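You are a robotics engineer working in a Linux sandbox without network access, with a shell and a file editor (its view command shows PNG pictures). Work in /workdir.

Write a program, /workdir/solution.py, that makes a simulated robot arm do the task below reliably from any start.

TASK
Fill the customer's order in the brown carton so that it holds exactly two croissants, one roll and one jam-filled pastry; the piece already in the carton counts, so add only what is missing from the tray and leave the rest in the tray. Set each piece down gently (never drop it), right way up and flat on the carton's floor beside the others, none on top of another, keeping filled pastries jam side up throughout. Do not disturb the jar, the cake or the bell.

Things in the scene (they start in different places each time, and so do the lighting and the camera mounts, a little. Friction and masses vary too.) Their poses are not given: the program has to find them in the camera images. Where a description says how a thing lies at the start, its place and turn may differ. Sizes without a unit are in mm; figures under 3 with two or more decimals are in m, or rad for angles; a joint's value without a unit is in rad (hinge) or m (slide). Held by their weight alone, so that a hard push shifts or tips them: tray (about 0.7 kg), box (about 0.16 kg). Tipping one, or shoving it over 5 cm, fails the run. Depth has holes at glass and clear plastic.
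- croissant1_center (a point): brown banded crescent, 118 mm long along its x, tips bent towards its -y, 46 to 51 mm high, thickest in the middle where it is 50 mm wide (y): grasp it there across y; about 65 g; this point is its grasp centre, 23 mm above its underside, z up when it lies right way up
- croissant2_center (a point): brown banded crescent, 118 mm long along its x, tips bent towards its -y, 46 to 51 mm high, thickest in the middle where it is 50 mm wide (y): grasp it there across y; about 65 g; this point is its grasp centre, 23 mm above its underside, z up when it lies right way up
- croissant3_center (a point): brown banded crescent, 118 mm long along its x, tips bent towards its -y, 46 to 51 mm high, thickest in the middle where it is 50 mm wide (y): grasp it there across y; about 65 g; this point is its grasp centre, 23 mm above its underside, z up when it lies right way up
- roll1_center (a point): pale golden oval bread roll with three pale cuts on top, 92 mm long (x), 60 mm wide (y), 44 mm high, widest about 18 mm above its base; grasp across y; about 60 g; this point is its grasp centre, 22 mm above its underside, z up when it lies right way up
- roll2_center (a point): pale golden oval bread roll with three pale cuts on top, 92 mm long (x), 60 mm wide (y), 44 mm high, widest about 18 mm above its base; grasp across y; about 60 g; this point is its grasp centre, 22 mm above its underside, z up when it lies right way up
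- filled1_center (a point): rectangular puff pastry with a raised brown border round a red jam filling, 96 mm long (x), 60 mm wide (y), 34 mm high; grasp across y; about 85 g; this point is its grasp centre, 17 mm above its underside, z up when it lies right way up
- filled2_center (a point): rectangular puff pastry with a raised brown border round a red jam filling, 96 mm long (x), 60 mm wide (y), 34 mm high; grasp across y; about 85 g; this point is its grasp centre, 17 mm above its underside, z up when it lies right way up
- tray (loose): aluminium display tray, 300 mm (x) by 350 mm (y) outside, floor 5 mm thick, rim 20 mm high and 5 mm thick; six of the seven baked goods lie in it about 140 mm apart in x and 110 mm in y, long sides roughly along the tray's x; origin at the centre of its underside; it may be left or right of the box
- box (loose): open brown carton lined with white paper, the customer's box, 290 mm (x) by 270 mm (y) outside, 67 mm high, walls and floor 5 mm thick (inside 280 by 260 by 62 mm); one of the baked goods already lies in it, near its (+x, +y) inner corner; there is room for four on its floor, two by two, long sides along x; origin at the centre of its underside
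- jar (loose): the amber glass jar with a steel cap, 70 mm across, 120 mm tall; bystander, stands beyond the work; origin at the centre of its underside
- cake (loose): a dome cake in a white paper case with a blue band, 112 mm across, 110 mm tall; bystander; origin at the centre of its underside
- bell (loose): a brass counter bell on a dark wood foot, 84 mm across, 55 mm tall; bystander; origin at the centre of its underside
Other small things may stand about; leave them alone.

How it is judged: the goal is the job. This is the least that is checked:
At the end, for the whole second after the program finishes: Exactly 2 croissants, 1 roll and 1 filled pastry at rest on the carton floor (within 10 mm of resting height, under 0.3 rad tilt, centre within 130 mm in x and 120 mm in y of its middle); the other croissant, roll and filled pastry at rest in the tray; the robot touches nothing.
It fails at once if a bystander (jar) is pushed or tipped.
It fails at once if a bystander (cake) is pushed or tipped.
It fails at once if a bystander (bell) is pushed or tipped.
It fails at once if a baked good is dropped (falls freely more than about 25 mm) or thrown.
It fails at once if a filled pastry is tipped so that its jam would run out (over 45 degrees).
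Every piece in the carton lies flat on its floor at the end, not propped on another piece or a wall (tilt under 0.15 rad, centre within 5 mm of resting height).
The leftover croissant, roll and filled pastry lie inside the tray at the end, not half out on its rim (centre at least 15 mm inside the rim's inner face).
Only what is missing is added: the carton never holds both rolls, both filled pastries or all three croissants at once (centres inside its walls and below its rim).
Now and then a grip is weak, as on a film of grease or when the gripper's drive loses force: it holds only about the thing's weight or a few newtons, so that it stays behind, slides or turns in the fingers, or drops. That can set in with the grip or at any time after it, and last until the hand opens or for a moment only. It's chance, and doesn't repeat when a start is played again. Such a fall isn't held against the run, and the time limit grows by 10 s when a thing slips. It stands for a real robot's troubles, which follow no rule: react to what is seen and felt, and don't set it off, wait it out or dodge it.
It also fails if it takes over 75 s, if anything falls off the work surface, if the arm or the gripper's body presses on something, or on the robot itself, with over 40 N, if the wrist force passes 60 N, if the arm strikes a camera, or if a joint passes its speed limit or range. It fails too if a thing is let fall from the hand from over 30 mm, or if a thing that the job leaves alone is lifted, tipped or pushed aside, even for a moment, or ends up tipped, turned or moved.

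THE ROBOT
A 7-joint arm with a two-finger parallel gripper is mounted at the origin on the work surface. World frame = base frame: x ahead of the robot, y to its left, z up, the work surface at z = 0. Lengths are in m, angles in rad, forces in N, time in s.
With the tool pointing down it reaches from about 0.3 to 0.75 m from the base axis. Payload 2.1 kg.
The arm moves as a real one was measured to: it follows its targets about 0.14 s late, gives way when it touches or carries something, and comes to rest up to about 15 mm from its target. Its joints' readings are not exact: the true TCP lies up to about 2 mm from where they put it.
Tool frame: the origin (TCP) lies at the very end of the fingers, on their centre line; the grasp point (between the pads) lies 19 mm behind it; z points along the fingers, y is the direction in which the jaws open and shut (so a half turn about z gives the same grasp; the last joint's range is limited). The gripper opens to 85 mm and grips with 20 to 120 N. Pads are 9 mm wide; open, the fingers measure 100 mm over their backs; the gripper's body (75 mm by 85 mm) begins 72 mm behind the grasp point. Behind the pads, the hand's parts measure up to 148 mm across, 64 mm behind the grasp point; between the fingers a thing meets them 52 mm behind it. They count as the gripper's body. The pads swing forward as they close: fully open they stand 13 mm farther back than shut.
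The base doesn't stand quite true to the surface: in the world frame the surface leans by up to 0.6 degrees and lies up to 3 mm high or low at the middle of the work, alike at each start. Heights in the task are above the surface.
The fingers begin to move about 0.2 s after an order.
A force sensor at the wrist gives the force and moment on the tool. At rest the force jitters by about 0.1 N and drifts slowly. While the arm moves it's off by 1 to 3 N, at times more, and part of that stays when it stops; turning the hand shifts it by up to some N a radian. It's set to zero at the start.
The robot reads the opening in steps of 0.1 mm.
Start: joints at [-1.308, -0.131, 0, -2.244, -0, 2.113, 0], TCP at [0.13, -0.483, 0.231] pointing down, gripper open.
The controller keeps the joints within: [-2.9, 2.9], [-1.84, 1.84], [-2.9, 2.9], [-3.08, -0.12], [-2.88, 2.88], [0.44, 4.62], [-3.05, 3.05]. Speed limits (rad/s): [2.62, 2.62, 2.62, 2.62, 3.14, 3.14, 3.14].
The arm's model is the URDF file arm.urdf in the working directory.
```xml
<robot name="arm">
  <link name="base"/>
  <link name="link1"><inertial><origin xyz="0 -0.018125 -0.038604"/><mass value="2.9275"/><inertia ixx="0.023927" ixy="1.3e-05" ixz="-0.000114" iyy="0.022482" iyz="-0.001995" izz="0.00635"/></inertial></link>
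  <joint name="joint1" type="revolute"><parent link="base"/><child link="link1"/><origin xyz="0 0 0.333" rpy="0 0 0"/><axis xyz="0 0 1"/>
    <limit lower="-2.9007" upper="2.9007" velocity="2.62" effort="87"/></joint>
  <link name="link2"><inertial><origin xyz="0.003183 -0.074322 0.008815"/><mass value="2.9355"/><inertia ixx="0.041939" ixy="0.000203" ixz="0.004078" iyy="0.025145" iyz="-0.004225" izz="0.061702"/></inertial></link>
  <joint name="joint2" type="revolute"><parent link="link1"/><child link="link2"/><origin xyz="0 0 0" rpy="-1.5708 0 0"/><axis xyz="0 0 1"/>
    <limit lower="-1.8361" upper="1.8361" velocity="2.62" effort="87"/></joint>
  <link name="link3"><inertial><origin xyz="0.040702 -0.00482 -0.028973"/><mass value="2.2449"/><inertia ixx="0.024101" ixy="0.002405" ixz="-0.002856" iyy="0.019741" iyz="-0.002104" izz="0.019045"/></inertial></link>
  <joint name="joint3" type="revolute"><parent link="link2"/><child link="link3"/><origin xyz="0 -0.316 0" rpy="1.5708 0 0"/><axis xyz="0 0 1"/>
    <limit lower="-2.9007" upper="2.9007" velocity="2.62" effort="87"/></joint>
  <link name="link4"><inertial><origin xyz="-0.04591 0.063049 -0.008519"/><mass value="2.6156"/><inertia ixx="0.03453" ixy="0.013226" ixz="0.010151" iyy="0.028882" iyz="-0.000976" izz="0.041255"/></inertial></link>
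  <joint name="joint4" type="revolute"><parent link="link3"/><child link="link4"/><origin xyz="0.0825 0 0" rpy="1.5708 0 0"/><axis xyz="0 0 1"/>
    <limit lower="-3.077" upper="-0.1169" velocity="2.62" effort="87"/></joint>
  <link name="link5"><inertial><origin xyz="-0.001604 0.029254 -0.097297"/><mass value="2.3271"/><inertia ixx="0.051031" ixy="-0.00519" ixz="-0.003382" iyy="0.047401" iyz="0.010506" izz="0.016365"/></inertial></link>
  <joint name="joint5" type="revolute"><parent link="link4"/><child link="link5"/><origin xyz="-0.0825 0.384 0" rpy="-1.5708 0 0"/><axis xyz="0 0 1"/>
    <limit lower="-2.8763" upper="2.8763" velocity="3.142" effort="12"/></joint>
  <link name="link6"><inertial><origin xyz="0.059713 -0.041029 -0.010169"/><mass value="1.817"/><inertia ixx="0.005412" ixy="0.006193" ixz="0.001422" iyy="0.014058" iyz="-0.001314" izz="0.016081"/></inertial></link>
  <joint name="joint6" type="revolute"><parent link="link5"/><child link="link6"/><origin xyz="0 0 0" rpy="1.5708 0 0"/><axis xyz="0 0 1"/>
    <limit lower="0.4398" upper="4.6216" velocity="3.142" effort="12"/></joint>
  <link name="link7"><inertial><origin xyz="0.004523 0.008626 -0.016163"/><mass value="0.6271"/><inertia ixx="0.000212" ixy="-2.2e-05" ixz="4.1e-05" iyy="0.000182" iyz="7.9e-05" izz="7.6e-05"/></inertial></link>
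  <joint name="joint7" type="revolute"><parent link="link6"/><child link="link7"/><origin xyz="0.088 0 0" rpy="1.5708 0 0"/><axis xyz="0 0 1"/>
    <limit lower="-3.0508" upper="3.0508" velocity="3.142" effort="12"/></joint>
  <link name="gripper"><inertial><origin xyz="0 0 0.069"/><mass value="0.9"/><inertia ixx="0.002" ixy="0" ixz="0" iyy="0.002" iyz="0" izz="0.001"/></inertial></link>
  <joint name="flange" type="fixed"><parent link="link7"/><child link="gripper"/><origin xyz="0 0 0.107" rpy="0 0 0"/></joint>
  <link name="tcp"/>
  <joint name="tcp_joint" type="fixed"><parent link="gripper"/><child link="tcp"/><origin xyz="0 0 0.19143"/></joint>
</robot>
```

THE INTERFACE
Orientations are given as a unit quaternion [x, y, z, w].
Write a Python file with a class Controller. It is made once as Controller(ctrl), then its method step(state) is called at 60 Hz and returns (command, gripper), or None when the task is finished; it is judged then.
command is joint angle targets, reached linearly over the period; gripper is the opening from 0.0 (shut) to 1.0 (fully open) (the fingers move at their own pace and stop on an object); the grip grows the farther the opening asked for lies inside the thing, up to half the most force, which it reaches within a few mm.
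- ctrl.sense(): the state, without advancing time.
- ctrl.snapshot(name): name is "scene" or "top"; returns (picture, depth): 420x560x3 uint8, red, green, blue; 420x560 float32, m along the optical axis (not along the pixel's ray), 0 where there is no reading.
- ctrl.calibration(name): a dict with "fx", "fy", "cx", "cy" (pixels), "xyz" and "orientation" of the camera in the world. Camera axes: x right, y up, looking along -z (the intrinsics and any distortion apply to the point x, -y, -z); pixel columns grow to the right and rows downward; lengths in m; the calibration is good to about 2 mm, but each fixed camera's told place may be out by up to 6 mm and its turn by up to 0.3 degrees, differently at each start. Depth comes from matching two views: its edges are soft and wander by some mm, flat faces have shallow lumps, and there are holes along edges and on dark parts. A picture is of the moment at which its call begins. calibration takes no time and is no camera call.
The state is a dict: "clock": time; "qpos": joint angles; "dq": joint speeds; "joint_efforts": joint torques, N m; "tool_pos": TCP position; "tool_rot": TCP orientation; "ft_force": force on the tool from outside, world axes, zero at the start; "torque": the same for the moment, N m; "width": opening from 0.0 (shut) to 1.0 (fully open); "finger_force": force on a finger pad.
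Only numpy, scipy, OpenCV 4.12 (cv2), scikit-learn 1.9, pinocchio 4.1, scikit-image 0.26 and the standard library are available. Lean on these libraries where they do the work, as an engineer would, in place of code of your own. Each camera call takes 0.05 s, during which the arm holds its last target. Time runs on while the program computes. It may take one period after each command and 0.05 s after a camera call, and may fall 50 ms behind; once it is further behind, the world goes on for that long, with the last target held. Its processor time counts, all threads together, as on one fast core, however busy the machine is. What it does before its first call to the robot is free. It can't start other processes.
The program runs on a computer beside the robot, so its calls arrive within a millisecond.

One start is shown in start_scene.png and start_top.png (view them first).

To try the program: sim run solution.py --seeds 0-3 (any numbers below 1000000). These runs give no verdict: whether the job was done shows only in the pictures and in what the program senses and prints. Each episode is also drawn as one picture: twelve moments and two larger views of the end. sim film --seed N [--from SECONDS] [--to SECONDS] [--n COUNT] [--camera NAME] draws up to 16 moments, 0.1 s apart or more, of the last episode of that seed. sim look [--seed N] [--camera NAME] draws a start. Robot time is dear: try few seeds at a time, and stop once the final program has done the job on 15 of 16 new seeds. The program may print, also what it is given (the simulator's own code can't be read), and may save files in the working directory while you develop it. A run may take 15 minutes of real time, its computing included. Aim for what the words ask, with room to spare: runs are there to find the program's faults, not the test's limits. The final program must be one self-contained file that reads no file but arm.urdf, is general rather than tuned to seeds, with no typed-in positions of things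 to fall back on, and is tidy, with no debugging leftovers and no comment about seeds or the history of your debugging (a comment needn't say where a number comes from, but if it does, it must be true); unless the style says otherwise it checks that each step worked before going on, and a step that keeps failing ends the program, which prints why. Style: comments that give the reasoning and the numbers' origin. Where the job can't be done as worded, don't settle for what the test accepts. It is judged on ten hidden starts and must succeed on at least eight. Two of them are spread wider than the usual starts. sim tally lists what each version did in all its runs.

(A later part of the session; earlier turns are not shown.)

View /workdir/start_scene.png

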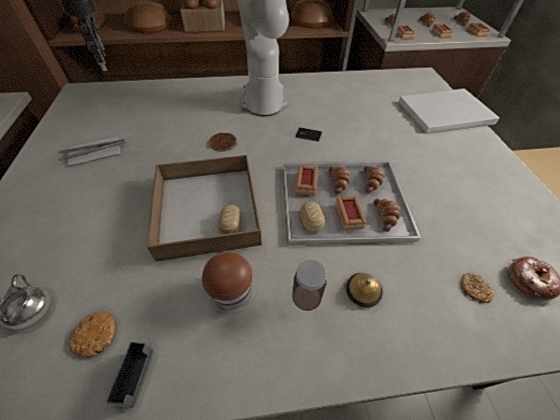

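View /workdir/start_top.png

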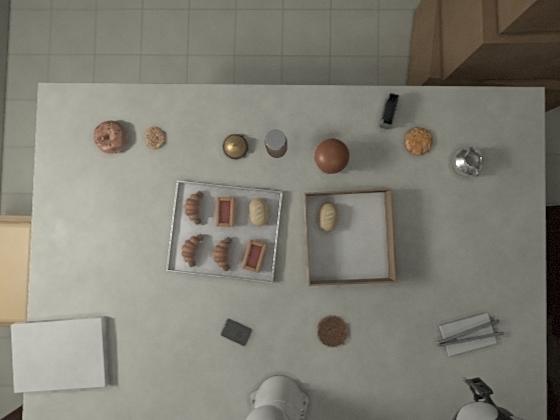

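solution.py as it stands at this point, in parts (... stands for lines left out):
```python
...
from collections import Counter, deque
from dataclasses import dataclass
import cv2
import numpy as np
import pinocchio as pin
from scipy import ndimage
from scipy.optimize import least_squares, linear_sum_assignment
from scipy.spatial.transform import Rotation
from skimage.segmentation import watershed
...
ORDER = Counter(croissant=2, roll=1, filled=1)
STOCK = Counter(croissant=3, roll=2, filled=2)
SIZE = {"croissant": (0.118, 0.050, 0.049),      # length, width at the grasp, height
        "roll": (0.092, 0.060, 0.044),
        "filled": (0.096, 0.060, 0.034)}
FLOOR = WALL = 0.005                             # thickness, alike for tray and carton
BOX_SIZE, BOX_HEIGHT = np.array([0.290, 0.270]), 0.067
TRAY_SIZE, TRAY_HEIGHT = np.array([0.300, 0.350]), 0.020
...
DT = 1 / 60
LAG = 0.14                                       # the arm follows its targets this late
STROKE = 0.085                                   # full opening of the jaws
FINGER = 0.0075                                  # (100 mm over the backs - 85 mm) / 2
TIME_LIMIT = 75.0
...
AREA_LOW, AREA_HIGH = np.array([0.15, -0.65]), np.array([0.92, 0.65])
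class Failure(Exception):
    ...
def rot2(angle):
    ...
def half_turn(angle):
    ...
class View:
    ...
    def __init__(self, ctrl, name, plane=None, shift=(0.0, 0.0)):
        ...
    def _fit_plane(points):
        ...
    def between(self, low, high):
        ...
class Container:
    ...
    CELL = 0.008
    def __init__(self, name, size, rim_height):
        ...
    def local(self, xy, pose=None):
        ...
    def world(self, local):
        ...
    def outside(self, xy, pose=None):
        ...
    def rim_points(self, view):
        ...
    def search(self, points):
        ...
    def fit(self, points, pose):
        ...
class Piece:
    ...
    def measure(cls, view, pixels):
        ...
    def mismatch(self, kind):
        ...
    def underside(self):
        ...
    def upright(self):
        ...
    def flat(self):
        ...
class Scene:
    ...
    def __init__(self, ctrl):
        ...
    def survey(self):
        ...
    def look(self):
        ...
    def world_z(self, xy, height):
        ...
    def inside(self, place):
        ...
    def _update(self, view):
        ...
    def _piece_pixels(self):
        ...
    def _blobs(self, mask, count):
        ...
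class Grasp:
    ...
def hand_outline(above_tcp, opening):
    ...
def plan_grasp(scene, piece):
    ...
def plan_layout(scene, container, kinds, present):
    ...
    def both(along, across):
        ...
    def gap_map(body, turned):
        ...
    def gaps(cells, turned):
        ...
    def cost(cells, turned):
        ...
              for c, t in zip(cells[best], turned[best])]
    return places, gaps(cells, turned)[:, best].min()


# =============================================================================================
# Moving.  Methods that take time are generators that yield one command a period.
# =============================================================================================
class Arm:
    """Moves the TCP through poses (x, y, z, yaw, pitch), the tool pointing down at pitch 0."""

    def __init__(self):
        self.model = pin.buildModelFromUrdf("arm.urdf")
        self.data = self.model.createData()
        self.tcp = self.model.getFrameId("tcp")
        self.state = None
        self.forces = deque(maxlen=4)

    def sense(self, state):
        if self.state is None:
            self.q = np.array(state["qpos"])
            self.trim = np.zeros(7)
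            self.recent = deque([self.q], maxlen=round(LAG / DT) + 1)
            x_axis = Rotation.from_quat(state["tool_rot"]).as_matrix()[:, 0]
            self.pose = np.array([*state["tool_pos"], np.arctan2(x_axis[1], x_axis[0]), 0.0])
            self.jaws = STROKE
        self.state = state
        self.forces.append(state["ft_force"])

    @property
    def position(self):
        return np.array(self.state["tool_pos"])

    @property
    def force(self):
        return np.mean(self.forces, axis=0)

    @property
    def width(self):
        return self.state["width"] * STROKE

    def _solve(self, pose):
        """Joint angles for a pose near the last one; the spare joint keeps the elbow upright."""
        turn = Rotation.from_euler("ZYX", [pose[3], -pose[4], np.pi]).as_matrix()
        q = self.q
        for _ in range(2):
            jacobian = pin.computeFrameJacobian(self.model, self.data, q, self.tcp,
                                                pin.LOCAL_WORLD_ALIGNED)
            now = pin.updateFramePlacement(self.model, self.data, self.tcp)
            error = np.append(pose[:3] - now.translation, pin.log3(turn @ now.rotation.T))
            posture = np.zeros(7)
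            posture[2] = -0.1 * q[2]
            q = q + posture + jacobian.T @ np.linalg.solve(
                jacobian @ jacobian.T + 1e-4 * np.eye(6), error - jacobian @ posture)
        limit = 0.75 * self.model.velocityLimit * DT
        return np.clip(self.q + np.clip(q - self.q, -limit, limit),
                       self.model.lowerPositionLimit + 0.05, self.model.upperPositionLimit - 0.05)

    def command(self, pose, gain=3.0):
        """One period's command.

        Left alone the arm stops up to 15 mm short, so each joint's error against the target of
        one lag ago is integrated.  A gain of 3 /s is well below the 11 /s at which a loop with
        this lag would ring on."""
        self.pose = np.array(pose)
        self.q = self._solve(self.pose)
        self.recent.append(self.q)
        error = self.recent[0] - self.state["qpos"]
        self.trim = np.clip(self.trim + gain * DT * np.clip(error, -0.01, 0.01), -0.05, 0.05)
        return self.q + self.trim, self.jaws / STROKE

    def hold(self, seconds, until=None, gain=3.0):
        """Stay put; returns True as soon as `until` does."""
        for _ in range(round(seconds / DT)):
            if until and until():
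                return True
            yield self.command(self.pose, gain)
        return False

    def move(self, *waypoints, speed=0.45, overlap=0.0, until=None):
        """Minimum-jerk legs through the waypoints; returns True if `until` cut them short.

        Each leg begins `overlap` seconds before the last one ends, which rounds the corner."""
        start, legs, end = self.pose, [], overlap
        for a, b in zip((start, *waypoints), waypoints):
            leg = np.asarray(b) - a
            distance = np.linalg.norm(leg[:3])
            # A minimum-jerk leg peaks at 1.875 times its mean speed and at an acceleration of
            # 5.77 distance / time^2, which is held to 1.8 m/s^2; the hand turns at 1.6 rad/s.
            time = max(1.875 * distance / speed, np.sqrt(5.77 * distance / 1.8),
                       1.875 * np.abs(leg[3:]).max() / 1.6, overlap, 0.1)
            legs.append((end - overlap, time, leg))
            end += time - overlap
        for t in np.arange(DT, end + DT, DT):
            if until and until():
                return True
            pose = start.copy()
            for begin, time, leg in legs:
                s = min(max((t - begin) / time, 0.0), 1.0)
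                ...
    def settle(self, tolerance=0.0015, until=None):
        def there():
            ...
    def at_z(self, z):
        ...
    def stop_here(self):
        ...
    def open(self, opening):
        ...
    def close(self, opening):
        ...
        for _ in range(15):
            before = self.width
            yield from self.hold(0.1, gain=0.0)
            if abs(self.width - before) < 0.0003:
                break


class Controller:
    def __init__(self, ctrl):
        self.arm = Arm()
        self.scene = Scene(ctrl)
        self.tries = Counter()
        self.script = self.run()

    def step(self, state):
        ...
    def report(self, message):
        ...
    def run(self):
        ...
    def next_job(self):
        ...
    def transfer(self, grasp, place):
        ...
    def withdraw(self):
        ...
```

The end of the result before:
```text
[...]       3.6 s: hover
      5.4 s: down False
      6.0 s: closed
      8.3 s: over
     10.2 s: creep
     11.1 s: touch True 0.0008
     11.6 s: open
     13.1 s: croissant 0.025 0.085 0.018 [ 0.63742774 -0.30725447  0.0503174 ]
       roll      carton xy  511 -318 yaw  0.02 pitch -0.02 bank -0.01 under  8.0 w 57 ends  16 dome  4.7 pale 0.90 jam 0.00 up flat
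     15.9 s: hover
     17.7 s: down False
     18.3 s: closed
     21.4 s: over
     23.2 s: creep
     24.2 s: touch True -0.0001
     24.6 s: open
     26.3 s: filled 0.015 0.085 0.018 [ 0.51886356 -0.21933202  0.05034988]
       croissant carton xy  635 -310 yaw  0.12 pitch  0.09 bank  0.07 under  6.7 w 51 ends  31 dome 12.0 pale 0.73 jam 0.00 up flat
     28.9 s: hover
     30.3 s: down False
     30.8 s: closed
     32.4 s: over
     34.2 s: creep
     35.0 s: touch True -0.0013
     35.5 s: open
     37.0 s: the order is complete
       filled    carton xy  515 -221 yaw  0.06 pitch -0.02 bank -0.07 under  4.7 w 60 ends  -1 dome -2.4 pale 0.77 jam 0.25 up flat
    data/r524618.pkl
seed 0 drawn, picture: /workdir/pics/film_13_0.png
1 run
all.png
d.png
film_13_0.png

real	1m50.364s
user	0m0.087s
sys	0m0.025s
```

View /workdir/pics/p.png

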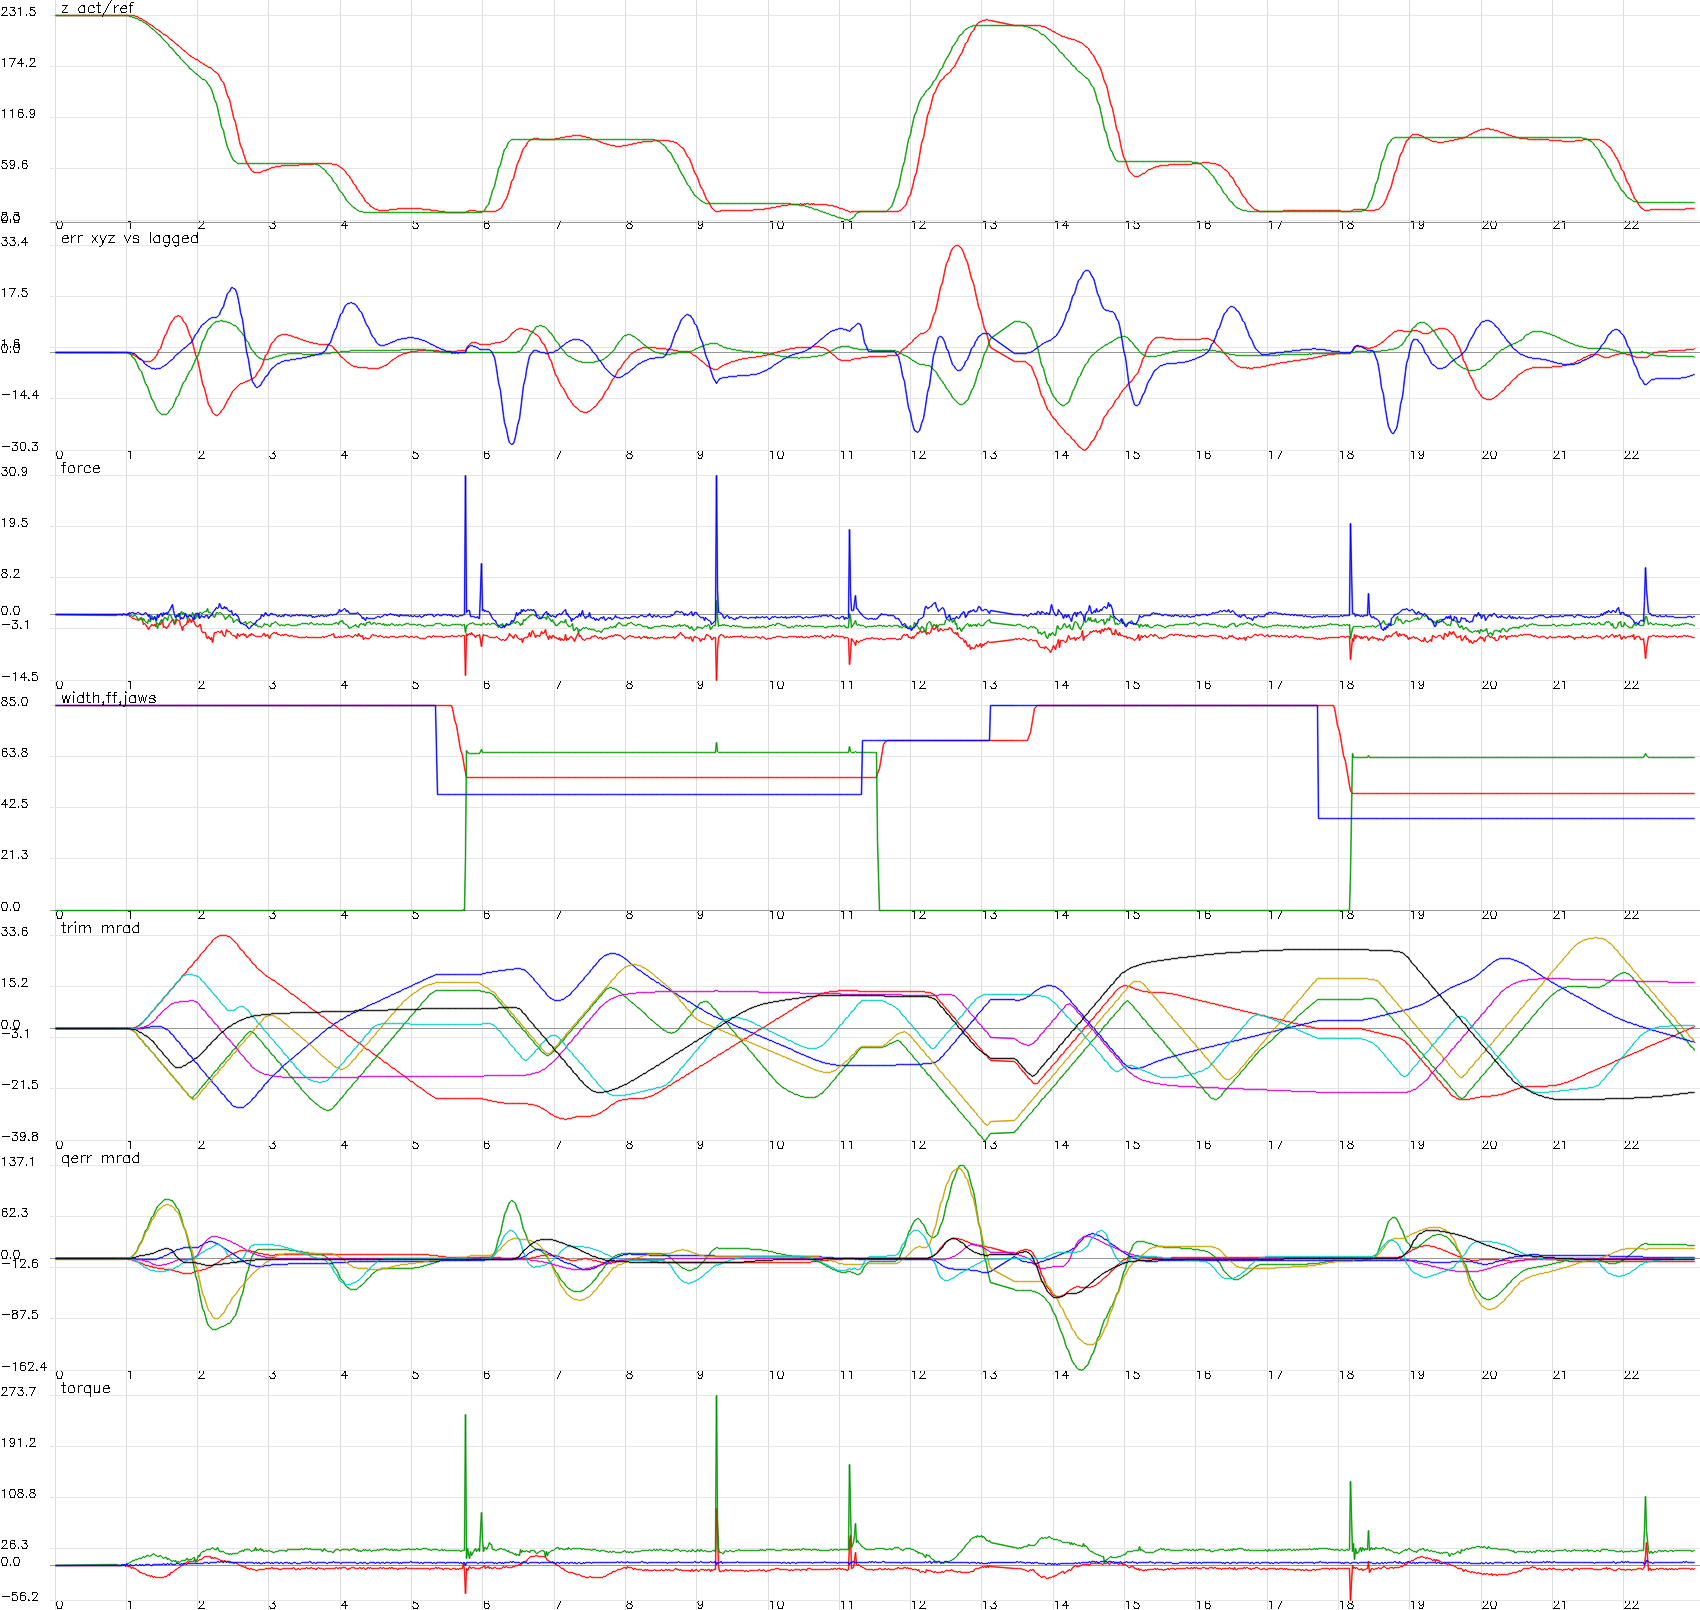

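```bash
cd /workdir; cat > dev/sysid.py <<'E'
import pickle,numpy as np,cv2,pinocchio as pin,sys
from scipy.signal import savgol_filter as sg
np.set_printoptions(precision=4,suppress=True,linewidth=170)
L=pickle.load(open('data/r524618.pkl','rb'))['log']
t=np.arange(0,L[-1,0],1/60);I=lambda A:np.stack([np.interp(t,L[:,0],a) for a in A.T],1)
q=I(L[:,15:22]);u=I(L[:,22:29]+L[:,29:36]);v=sg(q,9,3,deriv=1,delta=1/60,axis=0);a=sg(q,13,3,deriv=2,delta=1/60,axis=0)
m=pin.buildModelFromUrdf('arm.urdf');d=m.createData()
tau=np.array([pin.rnea(m,d,*x).copy()-pin.computeGeneralizedGravity(m,d,x[0]) for x in zip(q,v,a)])
ims=[]
for j in range(7):
  for dl in (0,1,2,3):
    e=np.roll(u[:,j],dl)-q[:,j];k=abs(v[:,j])>.015
    X=np.c_[v[:,j],np.sign(v[:,j]),tau[:,j],a[:,j],np.ones(len(t))]
    w=np.linalg.lstsq(X[k],e[k],rcond=None)[0];print(j,dl,w,np.std((e-X@w)[k]).round(4))
    if dl==1:
      im=np.full((400,400,3),255,np.uint8);r=e-X[:,[0,2,3]]@w[[0,2,3]]
      cv2.line(im,(0,200),(400,200),(200,)*3)
      for x,y in zip(v[:,j],r): cv2.circle(im,(int(200+np.sign(x)*abs(x)**.5*200),int(200-y*5000)),1,(0,0,0))
      ims.append(im)
ims.append(ims[0]*0);cv2.imwrite('pics/d.png',np.vstack([np.hstack(ims[:4]),np.hstack(ims[4:])]))
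E
python dev/sysid.py
```

View /workdir/pics/d.png

View /workdir/pics/film_13_0.png

```text
0 0 [ 0.1424  0.0214  0.0025  0.0073 -0.0012] 0.0054
0 1 [ 0.1279  0.0205  0.0024  0.0053 -0.0015] 0.005
0 2 [ 0.1129  0.0197  0.0022  0.0035 -0.0018] 0.0047
0 3 [ 0.0977  0.019   0.0021  0.0019 -0.002 ] 0.0047
1 0 [ 0.1935  0.0162 -0.0019  0.0262 -0.0081] 0.0156
1 1 [ 0.181   0.0152 -0.001   0.0221 -0.0078] 0.0143
1 2 [ 0.168   0.0142 -0.0001  0.0183 -0.0076] 0.0134
1 3 [ 0.1546  0.0132  0.0005  0.0148 -0.0074] 0.0129
2 0 [0.1413 0.0056 0.0007 0.0176 0.0053] 0.0159
2 1 [0.13   0.0056 0.0007 0.0153 0.0053] 0.0157
2 2 [0.1177 0.0057 0.0008 0.0131 0.0053] 0.0155
2 3 [0.1046 0.0058 0.0008 0.0112 0.0053] 0.0154
3 0 [ 0.2092  0.0145 -0.0047  0.0214 -0.0068] 0.0191
3 1 [ 0.1959  0.0143 -0.0045  0.0182 -0.0067] 0.0181
3 2 [ 0.182   0.0141 -0.0043  0.0151 -0.0066] 0.0173
3 3 [ 0.1676  0.0139 -0.004   0.0121 -0.0065] 0.0168
4 0 [ 0.151   0.0115  0.0283  0.0086 -0.0065] 0.0045
4 1 [ 0.1399  0.0116  0.0277  0.0066 -0.0064] 0.0042
4 2 [ 0.1277  0.0116  0.0271  0.0046 -0.0064] 0.0039
4 3 [ 0.1142  0.0116  0.0268  0.0028 -0.0064] 0.0037
5 0 [ 0.1078  0.0148 -0.0239  0.0122 -0.0031] 0.014
5 1 [ 0.1002  0.0137 -0.0239  0.0099 -0.003 ] 0.0143
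5 2 [ 0.0913  0.0126 -0.0233  0.0078 -0.0029] 0.0146
5 3 [ 0.0812  0.0117 -0.0221  0.0058 -0.0028] 0.015
6 0 [ 0.1356  0.0244 -2.0074  0.0059  0.0033] 0.0084
6 1 [ 0.1222  0.0229 -2.003   0.0038  0.0029] 0.0077
6 2 [ 0.1082  0.0216 -2.0014  0.0019  0.0026] 0.0072
6 3 [ 0.0938  0.0205 -2.0013  0.0001  0.0023] 0.0069
```

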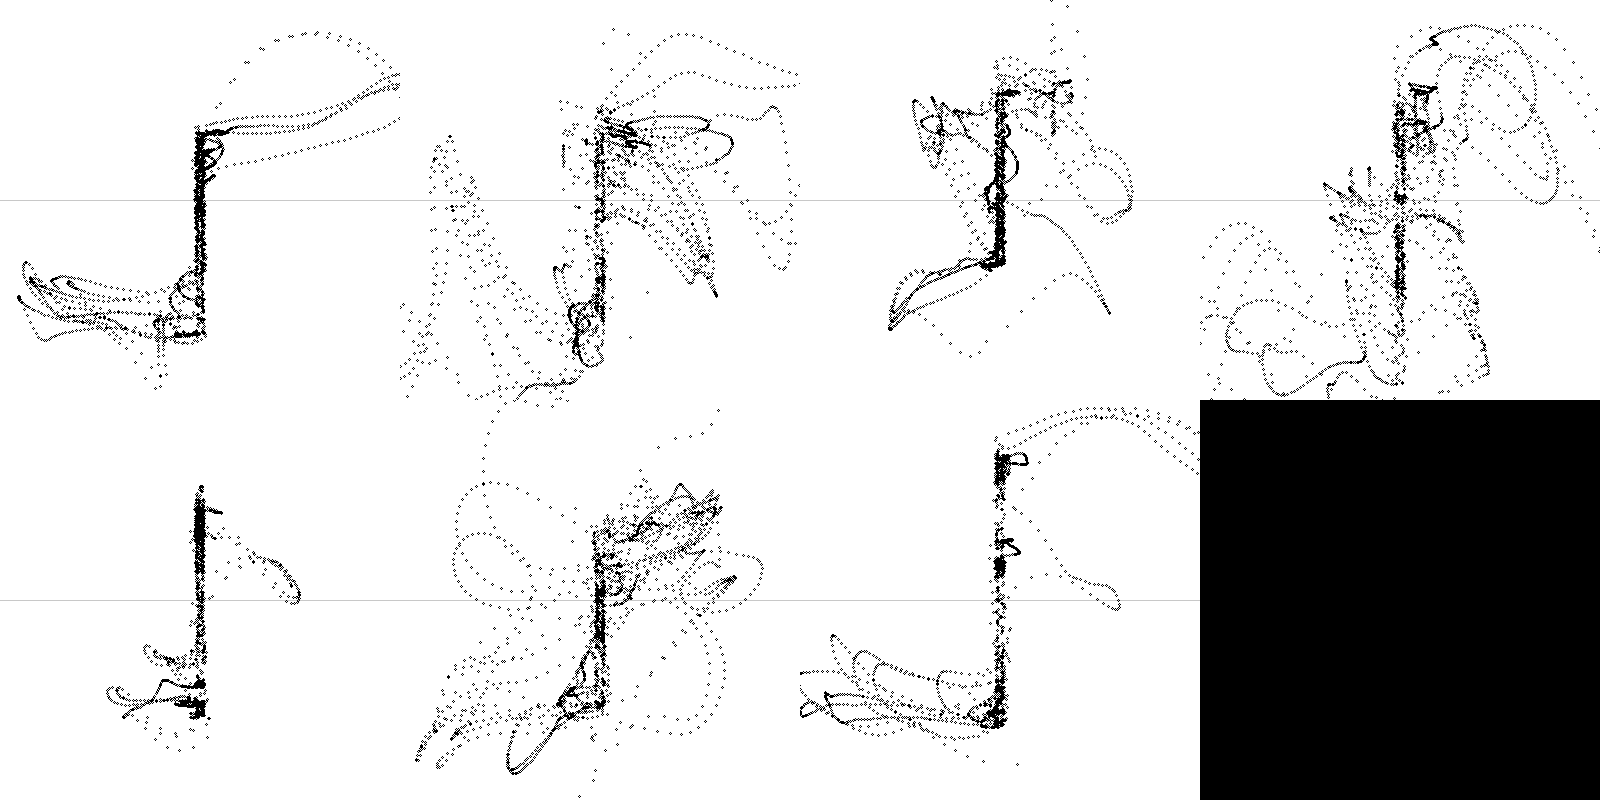

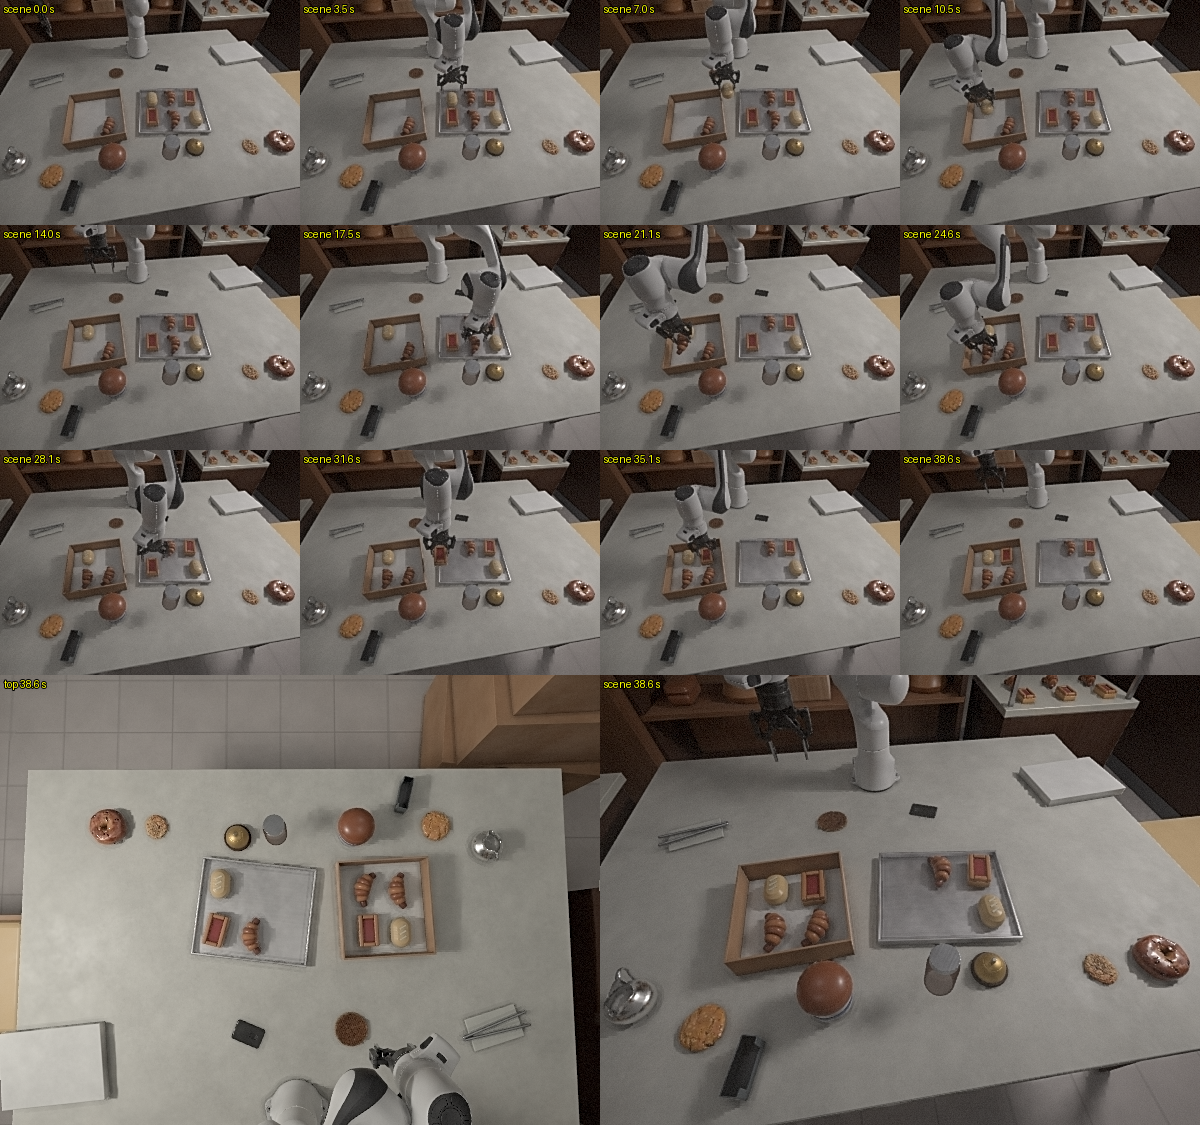

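```bash
cd /workdir; cat > dev/sysid2.py <<'E'
import pickle,numpy as np,cv2,pinocchio as pin,sys
from scipy.signal import savgol_filter as sg
from scipy.optimize import least_squares
np.set_printoptions(precision=3,suppress=True,linewidth=170)
L=pickle.load(open('data/r524618.pkl','rb'))['log']
t=np.arange(0,L[-1,0],1/60);I=lambda A:np.stack([np.interp(t,L[:,0],a) for a in A.T],1)
q=I(L[:,15:22]);u=I(L[:,22:29]+L[:,29:36]);v=sg(q,9,3,deriv=1,delta=1/60,axis=0);a=sg(q,13,3,deriv=2,delta=1/60,axis=0)
m=pin.buildModelFromUrdf('arm.urdf');d=m.createData()
tau=np.array([pin.rnea(m,d,*x).copy()-pin.computeGeneralizedGravity(m,d,x[0]) for x in zip(q,v,a)])
k=abs(v)>.02
for fr in ('gripper','tcp'):
 J=np.array([pin.computeFrameJacobian(m,d,x,m.getFrameId(fr),pin.LOCAL_WORLD_ALIGNED).copy() for x in q])
 A=np.einsum('nij,nik->njk',J[:,:3],J[:,:3]);B=np.einsum('nij,nik->njk',J[:,3:],J[:,3:]);mv=lambda M,x:np.einsum('njk,nk->nj',M,x)
 for dl in (0,1,2,3):
  e=np.roll(u,dl,0)-q
  def res(p):
    K=np.diag(p[:7])+p[7]*A+p[8]*B;D=np.diag(p[9:16])+p[16]*A+p[17]*B
    r=mv(K,e)-mv(D,v)-tau-p[18:25]*np.sign(v)-p[25:32]-p[32]*a
    return (r/np.einsum('njj->nj',K))[k]
  p0=np.r_[40,30,50,25,35,25,10,400,15,4,6,5,5,3,2,1,37,2,[1]*7,[0]*7,.1]
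  s=least_squares(res,p0,loss='soft_l1',f_scale=.002);p=s.x
  print(fr,dl,np.std(res(p)).round(4),'\n K',p[:9],'\n D',p[9:18],'\n f',p[18:25],p[25:])
E
python dev/sysid2.py
```

```text
gripper 0 0.0043 
 K [ 16.917  17.678  50.717  14.87   35.426  22.342  15.358 286.82   15.036] 
 D [ 3.53   4.494  7.614  3.618  3.551  2.396  2.022 32.059  2.652] 
 f [0.774 1.127 0.694 0.651 0.963 0.367 0.587] [-0.341 -0.987 -0.013  0.535  0.09   0.048  0.073  0.152]
gripper 1 0.0033 
 K [ 17.979  17.223  44.993  15.084  32.075  21.672  12.708 323.084  13.996] 
 D [ 3.218  4.18   6.248  3.594  3.021  2.156  1.51  34.043  2.201] 
 f [0.762 1.161 0.561 0.68  0.848 0.326 0.473] [-0.299 -1.027 -0.042  0.56   0.061  0.058  0.051  0.097]
gripper 2 0.0027 
 K [ 20.964  17.014  38.844  16.713  31.1    22.552  10.702 369.428  13.941] 
 D [ 3.12   3.988  4.922  3.861  2.713  2.009  1.132 35.821  1.905] 
 f [0.765 1.182 0.425 0.738 0.784 0.319 0.394] [-0.286 -1.047 -0.092  0.569  0.025  0.058  0.032  0.057]
gripper 3 0.0026 
 K [ 28.773  17.669  34.571  20.768  33.581  24.837   9.165 422.322  14.652] 
 D [ 3.377  4.04   4.002  4.452  2.658  1.896  0.843 36.497  1.707] 
 f [0.886 1.144 0.301 0.848 0.783 0.338 0.345] [-0.296 -1.018 -0.114  0.532 -0.023  0.049  0.017  0.028]
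tcp 0 0.0036 
 K [ 35.921  32.723  58.178  16.341 105.323  50.273  36.084 247.506  35.124] 
 D [ 7.271  6.766  4.858  4.947  9.793  5.856  4.772 23.231  6.088] 
 f [0.783 1.198 1.288 0.59  3.31  0.935 1.362] [-0.452 -1.026 -0.026  0.525  0.73  -0.03   0.158  0.357]
tcp 1 0.0031 
 K [ 38.208  34.102  53.712  15.308 109.525  50.046  32.782 269.272  33.313] 
 D [ 6.77   6.557  3.797  4.617 10.306  5.415  3.916 23.868  5.23 ] 
 f [0.853 1.175 1.112 0.586 3.121 0.877 1.177] [-0.394 -1.016 -0.028  0.503  0.514 -0.044  0.128  0.253]
tcp 2 0.003 
 K [ 41.434  34.45   49.411  15.099 121.443  50.764  28.317 296.614  34.202] 
 D [ 6.37   6.222  2.696  4.417 10.914  4.919  3.005 24.118  4.692] 
 f [0.871 1.127 0.999 0.613 3.129 0.862 1.009] [-0.382 -0.999 -0.016  0.486  0.298 -0.061  0.086  0.154]
tcp 3 0.0032 
 K [ 47.136  33.443  47.147  17.713 146.635  54.006  24.145 332.534  37.92 ] 
 D [ 6.311  5.761  1.661  4.684 12.039  4.501  2.223 23.624  4.399] 
 f [0.836 1.061 0.993 0.708 3.386 0.9   0.9  ] [-0.421 -0.966  0.022  0.471  0.053 -0.079  0.043  0.073]
```

```bash
cd /workdir; python - <<'E'
s=open('solution.py').read()
a=s.index('class Arm:');b=s.index('class Controller:')
new='''class Arm:
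    """Moves the TCP through poses (x, y, z, yaw, pitch), the tool pointing down at pitch 0."""

    # The arm behaves like springs and dampers, one in each joint and a set at the flange, that
    # pull against dry friction and a small steady load.  The numbers (SI) are a rounded
    # least-squares fit to a recorded motion, in which orders took effect 2 to 3 periods late.
    SPRING = np.diag([25.0, 17, 37, 19, 32, 24, 10]), np.repeat([400.0, 14], 3)
    DAMPER = np.diag([3.2, 4.0, 4.5, 4.1, 2.7, 2.0, 1.0]), np.repeat([36.0, 1.8], 3)
    FRICTION = np.array([0.8, 1.15, 0.35, 0.8, 0.8, 0.33, 0.37])
    LOAD = np.array([-0.3, -1.0, -0.1, 0.55, 0.0, 0.05, 0.0])
    DELAY = 3

    def __init__(self):
        self.model = pin.buildModelFromUrdf("arm.urdf")
        self.data = self.model.createData()
        self.tcp, self.flange = self.model.getFrameId("tcp"), self.model.getFrameId("gripper")
        self.state = None
        self.forces = deque(maxlen=3)
        self.jaws = STROKE

    def sense(self, state):
        if self.state is None:
            self.path = deque([np.array(state["qpos"])] * (self.DELAY + 2), self.DELAY + 2)
            self.trim = np.zeros(7)
            turn = Rotation.from_quat(state["tool_rot"]).as_matrix()
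            self.pose = np.array([*state["tool_pos"], np.arctan2(turn[1, 0], turn[0, 0]), 0.0])
        self.state = state
        self.forces.append(state["ft_force"])

    @property
    def position(self):
        return np.array(self.state["tool_pos"])

    @property
    def force(self):
        return np.mean(self.forces, axis=0)

    @property
    def width(self):
        return self.state["width"] * STROKE

    def _jacobian(self, q, frame):
        return pin.computeFrameJacobian(self.model, self.data, q, frame, pin.LOCAL_WORLD_ALIGNED)

    def _solve(self, pose):
        """Joint angles for a pose near the last one; the spare joint keeps the elbow upright."""
        turn = Rotation.from_euler("ZYX", [pose[3], -pose[4], np.pi]).as_matrix()
        q = last = self.path[-1]
        for _ in range(2):
            jacobian = self._jacobian(q, self.tcp)
            now = pin.updateFramePlacement(self.model, self.data, self.tcp)
            error = np.append(pose[:3] - now.translation, pin.log3(turn @ now.rotation.T))
            posture = np.zeros(7)
            posture[2] = -0.1 * q[2]
            q = q + posture + jacobian.T @ np.linalg.solve(
                jacobian @ jacobian.T + 1e-4 * np.eye(6), error - jacobian @ posture)
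        limit = 0.7 * self.model.velocityLimit * DT
        return np.clip(last + np.clip(q - last, -limit, limit),
                       self.model.lowerPositionLimit + 0.1, self.model.upperPositionLimit - 0.1)

    def command(self, pose, yielding=False):
        """One period's command.

        Left alone the arm lags and stops up to 15 mm short, more than the 12 mm that the open
        jaws spare on each side of a piece.  So the springs are pre-stretched by the torque that
        the motion needs, and feedback takes out the rest.  When `yielding` the feedback does
        not build up against whatever the hand rests on."""
        self.pose = np.array(pose)
        self.path.append(self._solve(self.pose))
        q, path = self.path[-1], self.path
        speed = (q - path[-2]) / DT
        acceleration = np.clip((q - 2 * path[-2] + path[-3]) / DT ** 2, -8, 8)
        error = path[1] - self.state["qpos"]
        speed_error = (path[1] - path[0]) / DT - self.state["dq"]
        jacobian = self._jacobian(q, self.flange)
        spring, damper = (joints + jacobian.T * flange @ jacobian
                          for joints, flange in (self.SPRING, self.DAMPER))
        torque = (pin.crba(self.model, self.data, q) @ acceleration + damper @ speed + self.LOAD
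                  + FF * self.FRICTION * np.tanh((speed + LAM * error) / V0))
        if not yielding:
            self.trim = np.clip(self.trim + KI * DT * np.clip(error, -0.005, 0.005), -0.03, 0.03)
        feedback = np.clip(KP * error + KD * speed_error, -0.08, 0.08) + self.trim
        return q + np.linalg.solve(spring, torque) + feedback, self.jaws / STROKE

'''
rest=s[s.index('    def hold(self'):b].replace('gain=3.0','yielding=False').replace('gain=0.0','yielding=True').replace('self.pose, gain','self.pose, yielding')
open('solution.py','w').write(s[:a]+new+rest+s[b:])
E
cat > dev/armsim.py <<'E'
exec(open('solution.py').read())
import sys
np.set_printoptions(precision=1,suppress=True,linewidth=170)
def run(delay,fs,ks):
    arm=Arm();m=pin.buildModelFromUrdf('arm.urdf');d=m.createData();q=np.array([-1.308,-.131,0,-2.244,0,2.113,0.]);v=np.zeros(7);U=[q.copy()]*8;rg=np.random.default_rng(0)
    marks=[]
    def script():
        yield from arm.move([.6,.2,.15,.2,0],[.6,.2,.065,.2,0],overlap=.45,speed=.7);yield from arm.hold(.25);marks.append(len(E)-1)
        yield from arm.move(arm.at_z(.01),speed=.12);yield from arm.hold(.2);marks.append(len(E)-1)
        yield from arm.hold(1);marks.append(len(E)-1)
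        yield from arm.move(arm.at_z(.09),[.5,-.3,.09,0,0],overlap=.2);yield from arm.hold(.1);marks.append(len(E)-1)
        yield from arm.move(arm.at_z(.02),speed=.15);yield from arm.hold(.1);marks.append(len(E)-1)
        yield from arm.move(arm.at_z(.0),speed=.03)
        yield from arm.move(arm.at_z(.14),[.24,-.24,.22,0,0],overlap=.25,speed=.7);yield from arm.hold(2)
    g=script();E=[];R=[];V=[]
    while 1:
        pin.framesForwardKinematics(m,d,q);T=d.oMf[arm.tcp]
        arm.sense(dict(qpos=q.copy(),dq=v+rg.normal(0,.001,7),tool_pos=T.translation.copy(),tool_rot=Rotation.from_matrix(T.rotation).as_quat(),ft_force=np.zeros(3)))
        R.append(arm.pose[:3]);E.append(arm.position-R[max(0,len(R)-3)]);V.append(abs(v/m.velocityLimit).max())
        c=next(g,None)
        if c is None:break
        U.append(c[0]);J=pin.computeFrameJacobian(m,d,q,arm.flange,pin.LOCAL_WORLD_ALIGNED)
        K,D=(a+J.T*b@J for a,b in (Arm.SPRING,Arm.DAMPER));M=pin.crba(m,d,q)+.06*np.eye(7);h=DT/4;Ai=np.linalg.inv(M+h*D);fr=np.zeros(7);f=Arm.FRICTION*fs
        for i in range(4):
            u=U[-2-delay]+(U[-1-delay]-U[-2-delay])*(i+1)/4
            v=Ai@(M@v+h*(ks*K@(u-q)-Arm.LOAD*fs-pin.nonLinearEffects(m,d,q,v)+pin.computeGeneralizedGravity(m,d,q)+fr))
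            for _ in range(6):
                for j in range(7):
                    n=min(max(fr[j]-v[j]/Ai[j,j]/h,-f[j]),f[j]);v=v+Ai[j]*h*(n-fr[j]);fr[j]=n
            q=q+h*v
    E=np.array(E)*1e3;N=np.linalg.norm(E,axis=1)
    return '%s max %.1f end %.1f v %.2f'%(N[marks],N.max(),N[-40:].max(),max(V))
for FF,LAM,V0,KP,KD,KI in [(.9,0,.02,0,0,3),(.9,5,.02,1,.05,3),(.8,5,.02,1.5,.1,4),(.8,5,.02,2,.1,6),(.7,8,.02,1.5,.05,3),(.8,2,.01,2,.05,4)]:
    print(FF,LAM,V0,KP,KD,KI)
    for c in [(2,1,1),(3,.7,1.15),(1,1.3,.85)]: print('   ',c,run(*c))
E
OMP_NUM_THREADS=1 python dev/armsim.py
```

```text
0.9 0 0.02 0 0 3
    (2, 1, 1) [3.  1.1 1.1 1.5 2.6] max 12.3 end 4.4 v 0.68
    (3, 0.7, 1.15) [3.2 1.9 0.8 3.8 1.2] max 18.0 end 1.4 v 0.73
    (1, 1.3, 0.85) [4.9 5.3 2.6 2.7 3.5] max 24.4 end 8.6 v 0.66
0.9 5 0.02 1 0.05 3
    (2, 1, 1) [0.9 0.9 0.8 1.5 0.5] max 6.6 end 0.7 v 0.70
    (3, 0.7, 1.15) [3.  0.5 0.4 0.8 0.7] max 9.2 end 0.4 v 0.74
    (1, 1.3, 0.85) [1.8 0.7 0.6 3.4 1.1] max 9.0 end 1.0 v 0.66
0.8 5 0.02 1.5 0.1 4
    (2, 1, 1) [0.4 0.9 0.8 1.2 0.5] max 4.9 end 0.1 v 0.69
    (3, 0.7, 1.15) [0.9 0.4 0.4 0.5 0.4] max 6.9 end 0.4 v 0.71
    (1, 1.3, 0.85) [1.5 0.4 0.3 3.3 0.9] max 7.2 end 0.8 v 0.67
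0.8 5 0.02 2 0.1 6
    (2, 1, 1) [0.7 0.7 0.6 0.9 0.4] max 4.4 end 0.4 v 0.69
    (3, 0.7, 1.15) [7.1 7.  5.5 6.5 7.5] max 11.0 end 8.3 v 0.68
    (1, 1.3, 0.85) [1.4 0.3 0.4 2.9 0.6] max 5.5 end 0.3 v 0.67
0.7 8 0.02 1.5 0.05 3
    (2, 1, 1) [0.9 0.8 0.8 1.5 0.6] max 5.8 end 0.7 v 0.70
    (3, 0.7, 1.15) [1.2 0.5 0.4 0.5 0.6] max 8.7 end 0.3 v 0.74
    (1, 1.3, 0.85) [1.1 0.5 0.4 3.4 1.1] max 8.1 end 1.3 v 0.67
0.8 2 0.01 2 0.05 4
    (2, 1, 1) [1.  0.9 0.6 0.9 0.4] max 5.5 end 0.6 v 0.70
    (3, 0.7, 1.15) [1.9 1.3 0.3 0.7 0.6] max 9.4 end 0.3 v 0.73
    (1, 1.3, 0.85) [1.5 0.8 0.6 2.9 0.7] max 5.8 end 0.8 v 0.67
```

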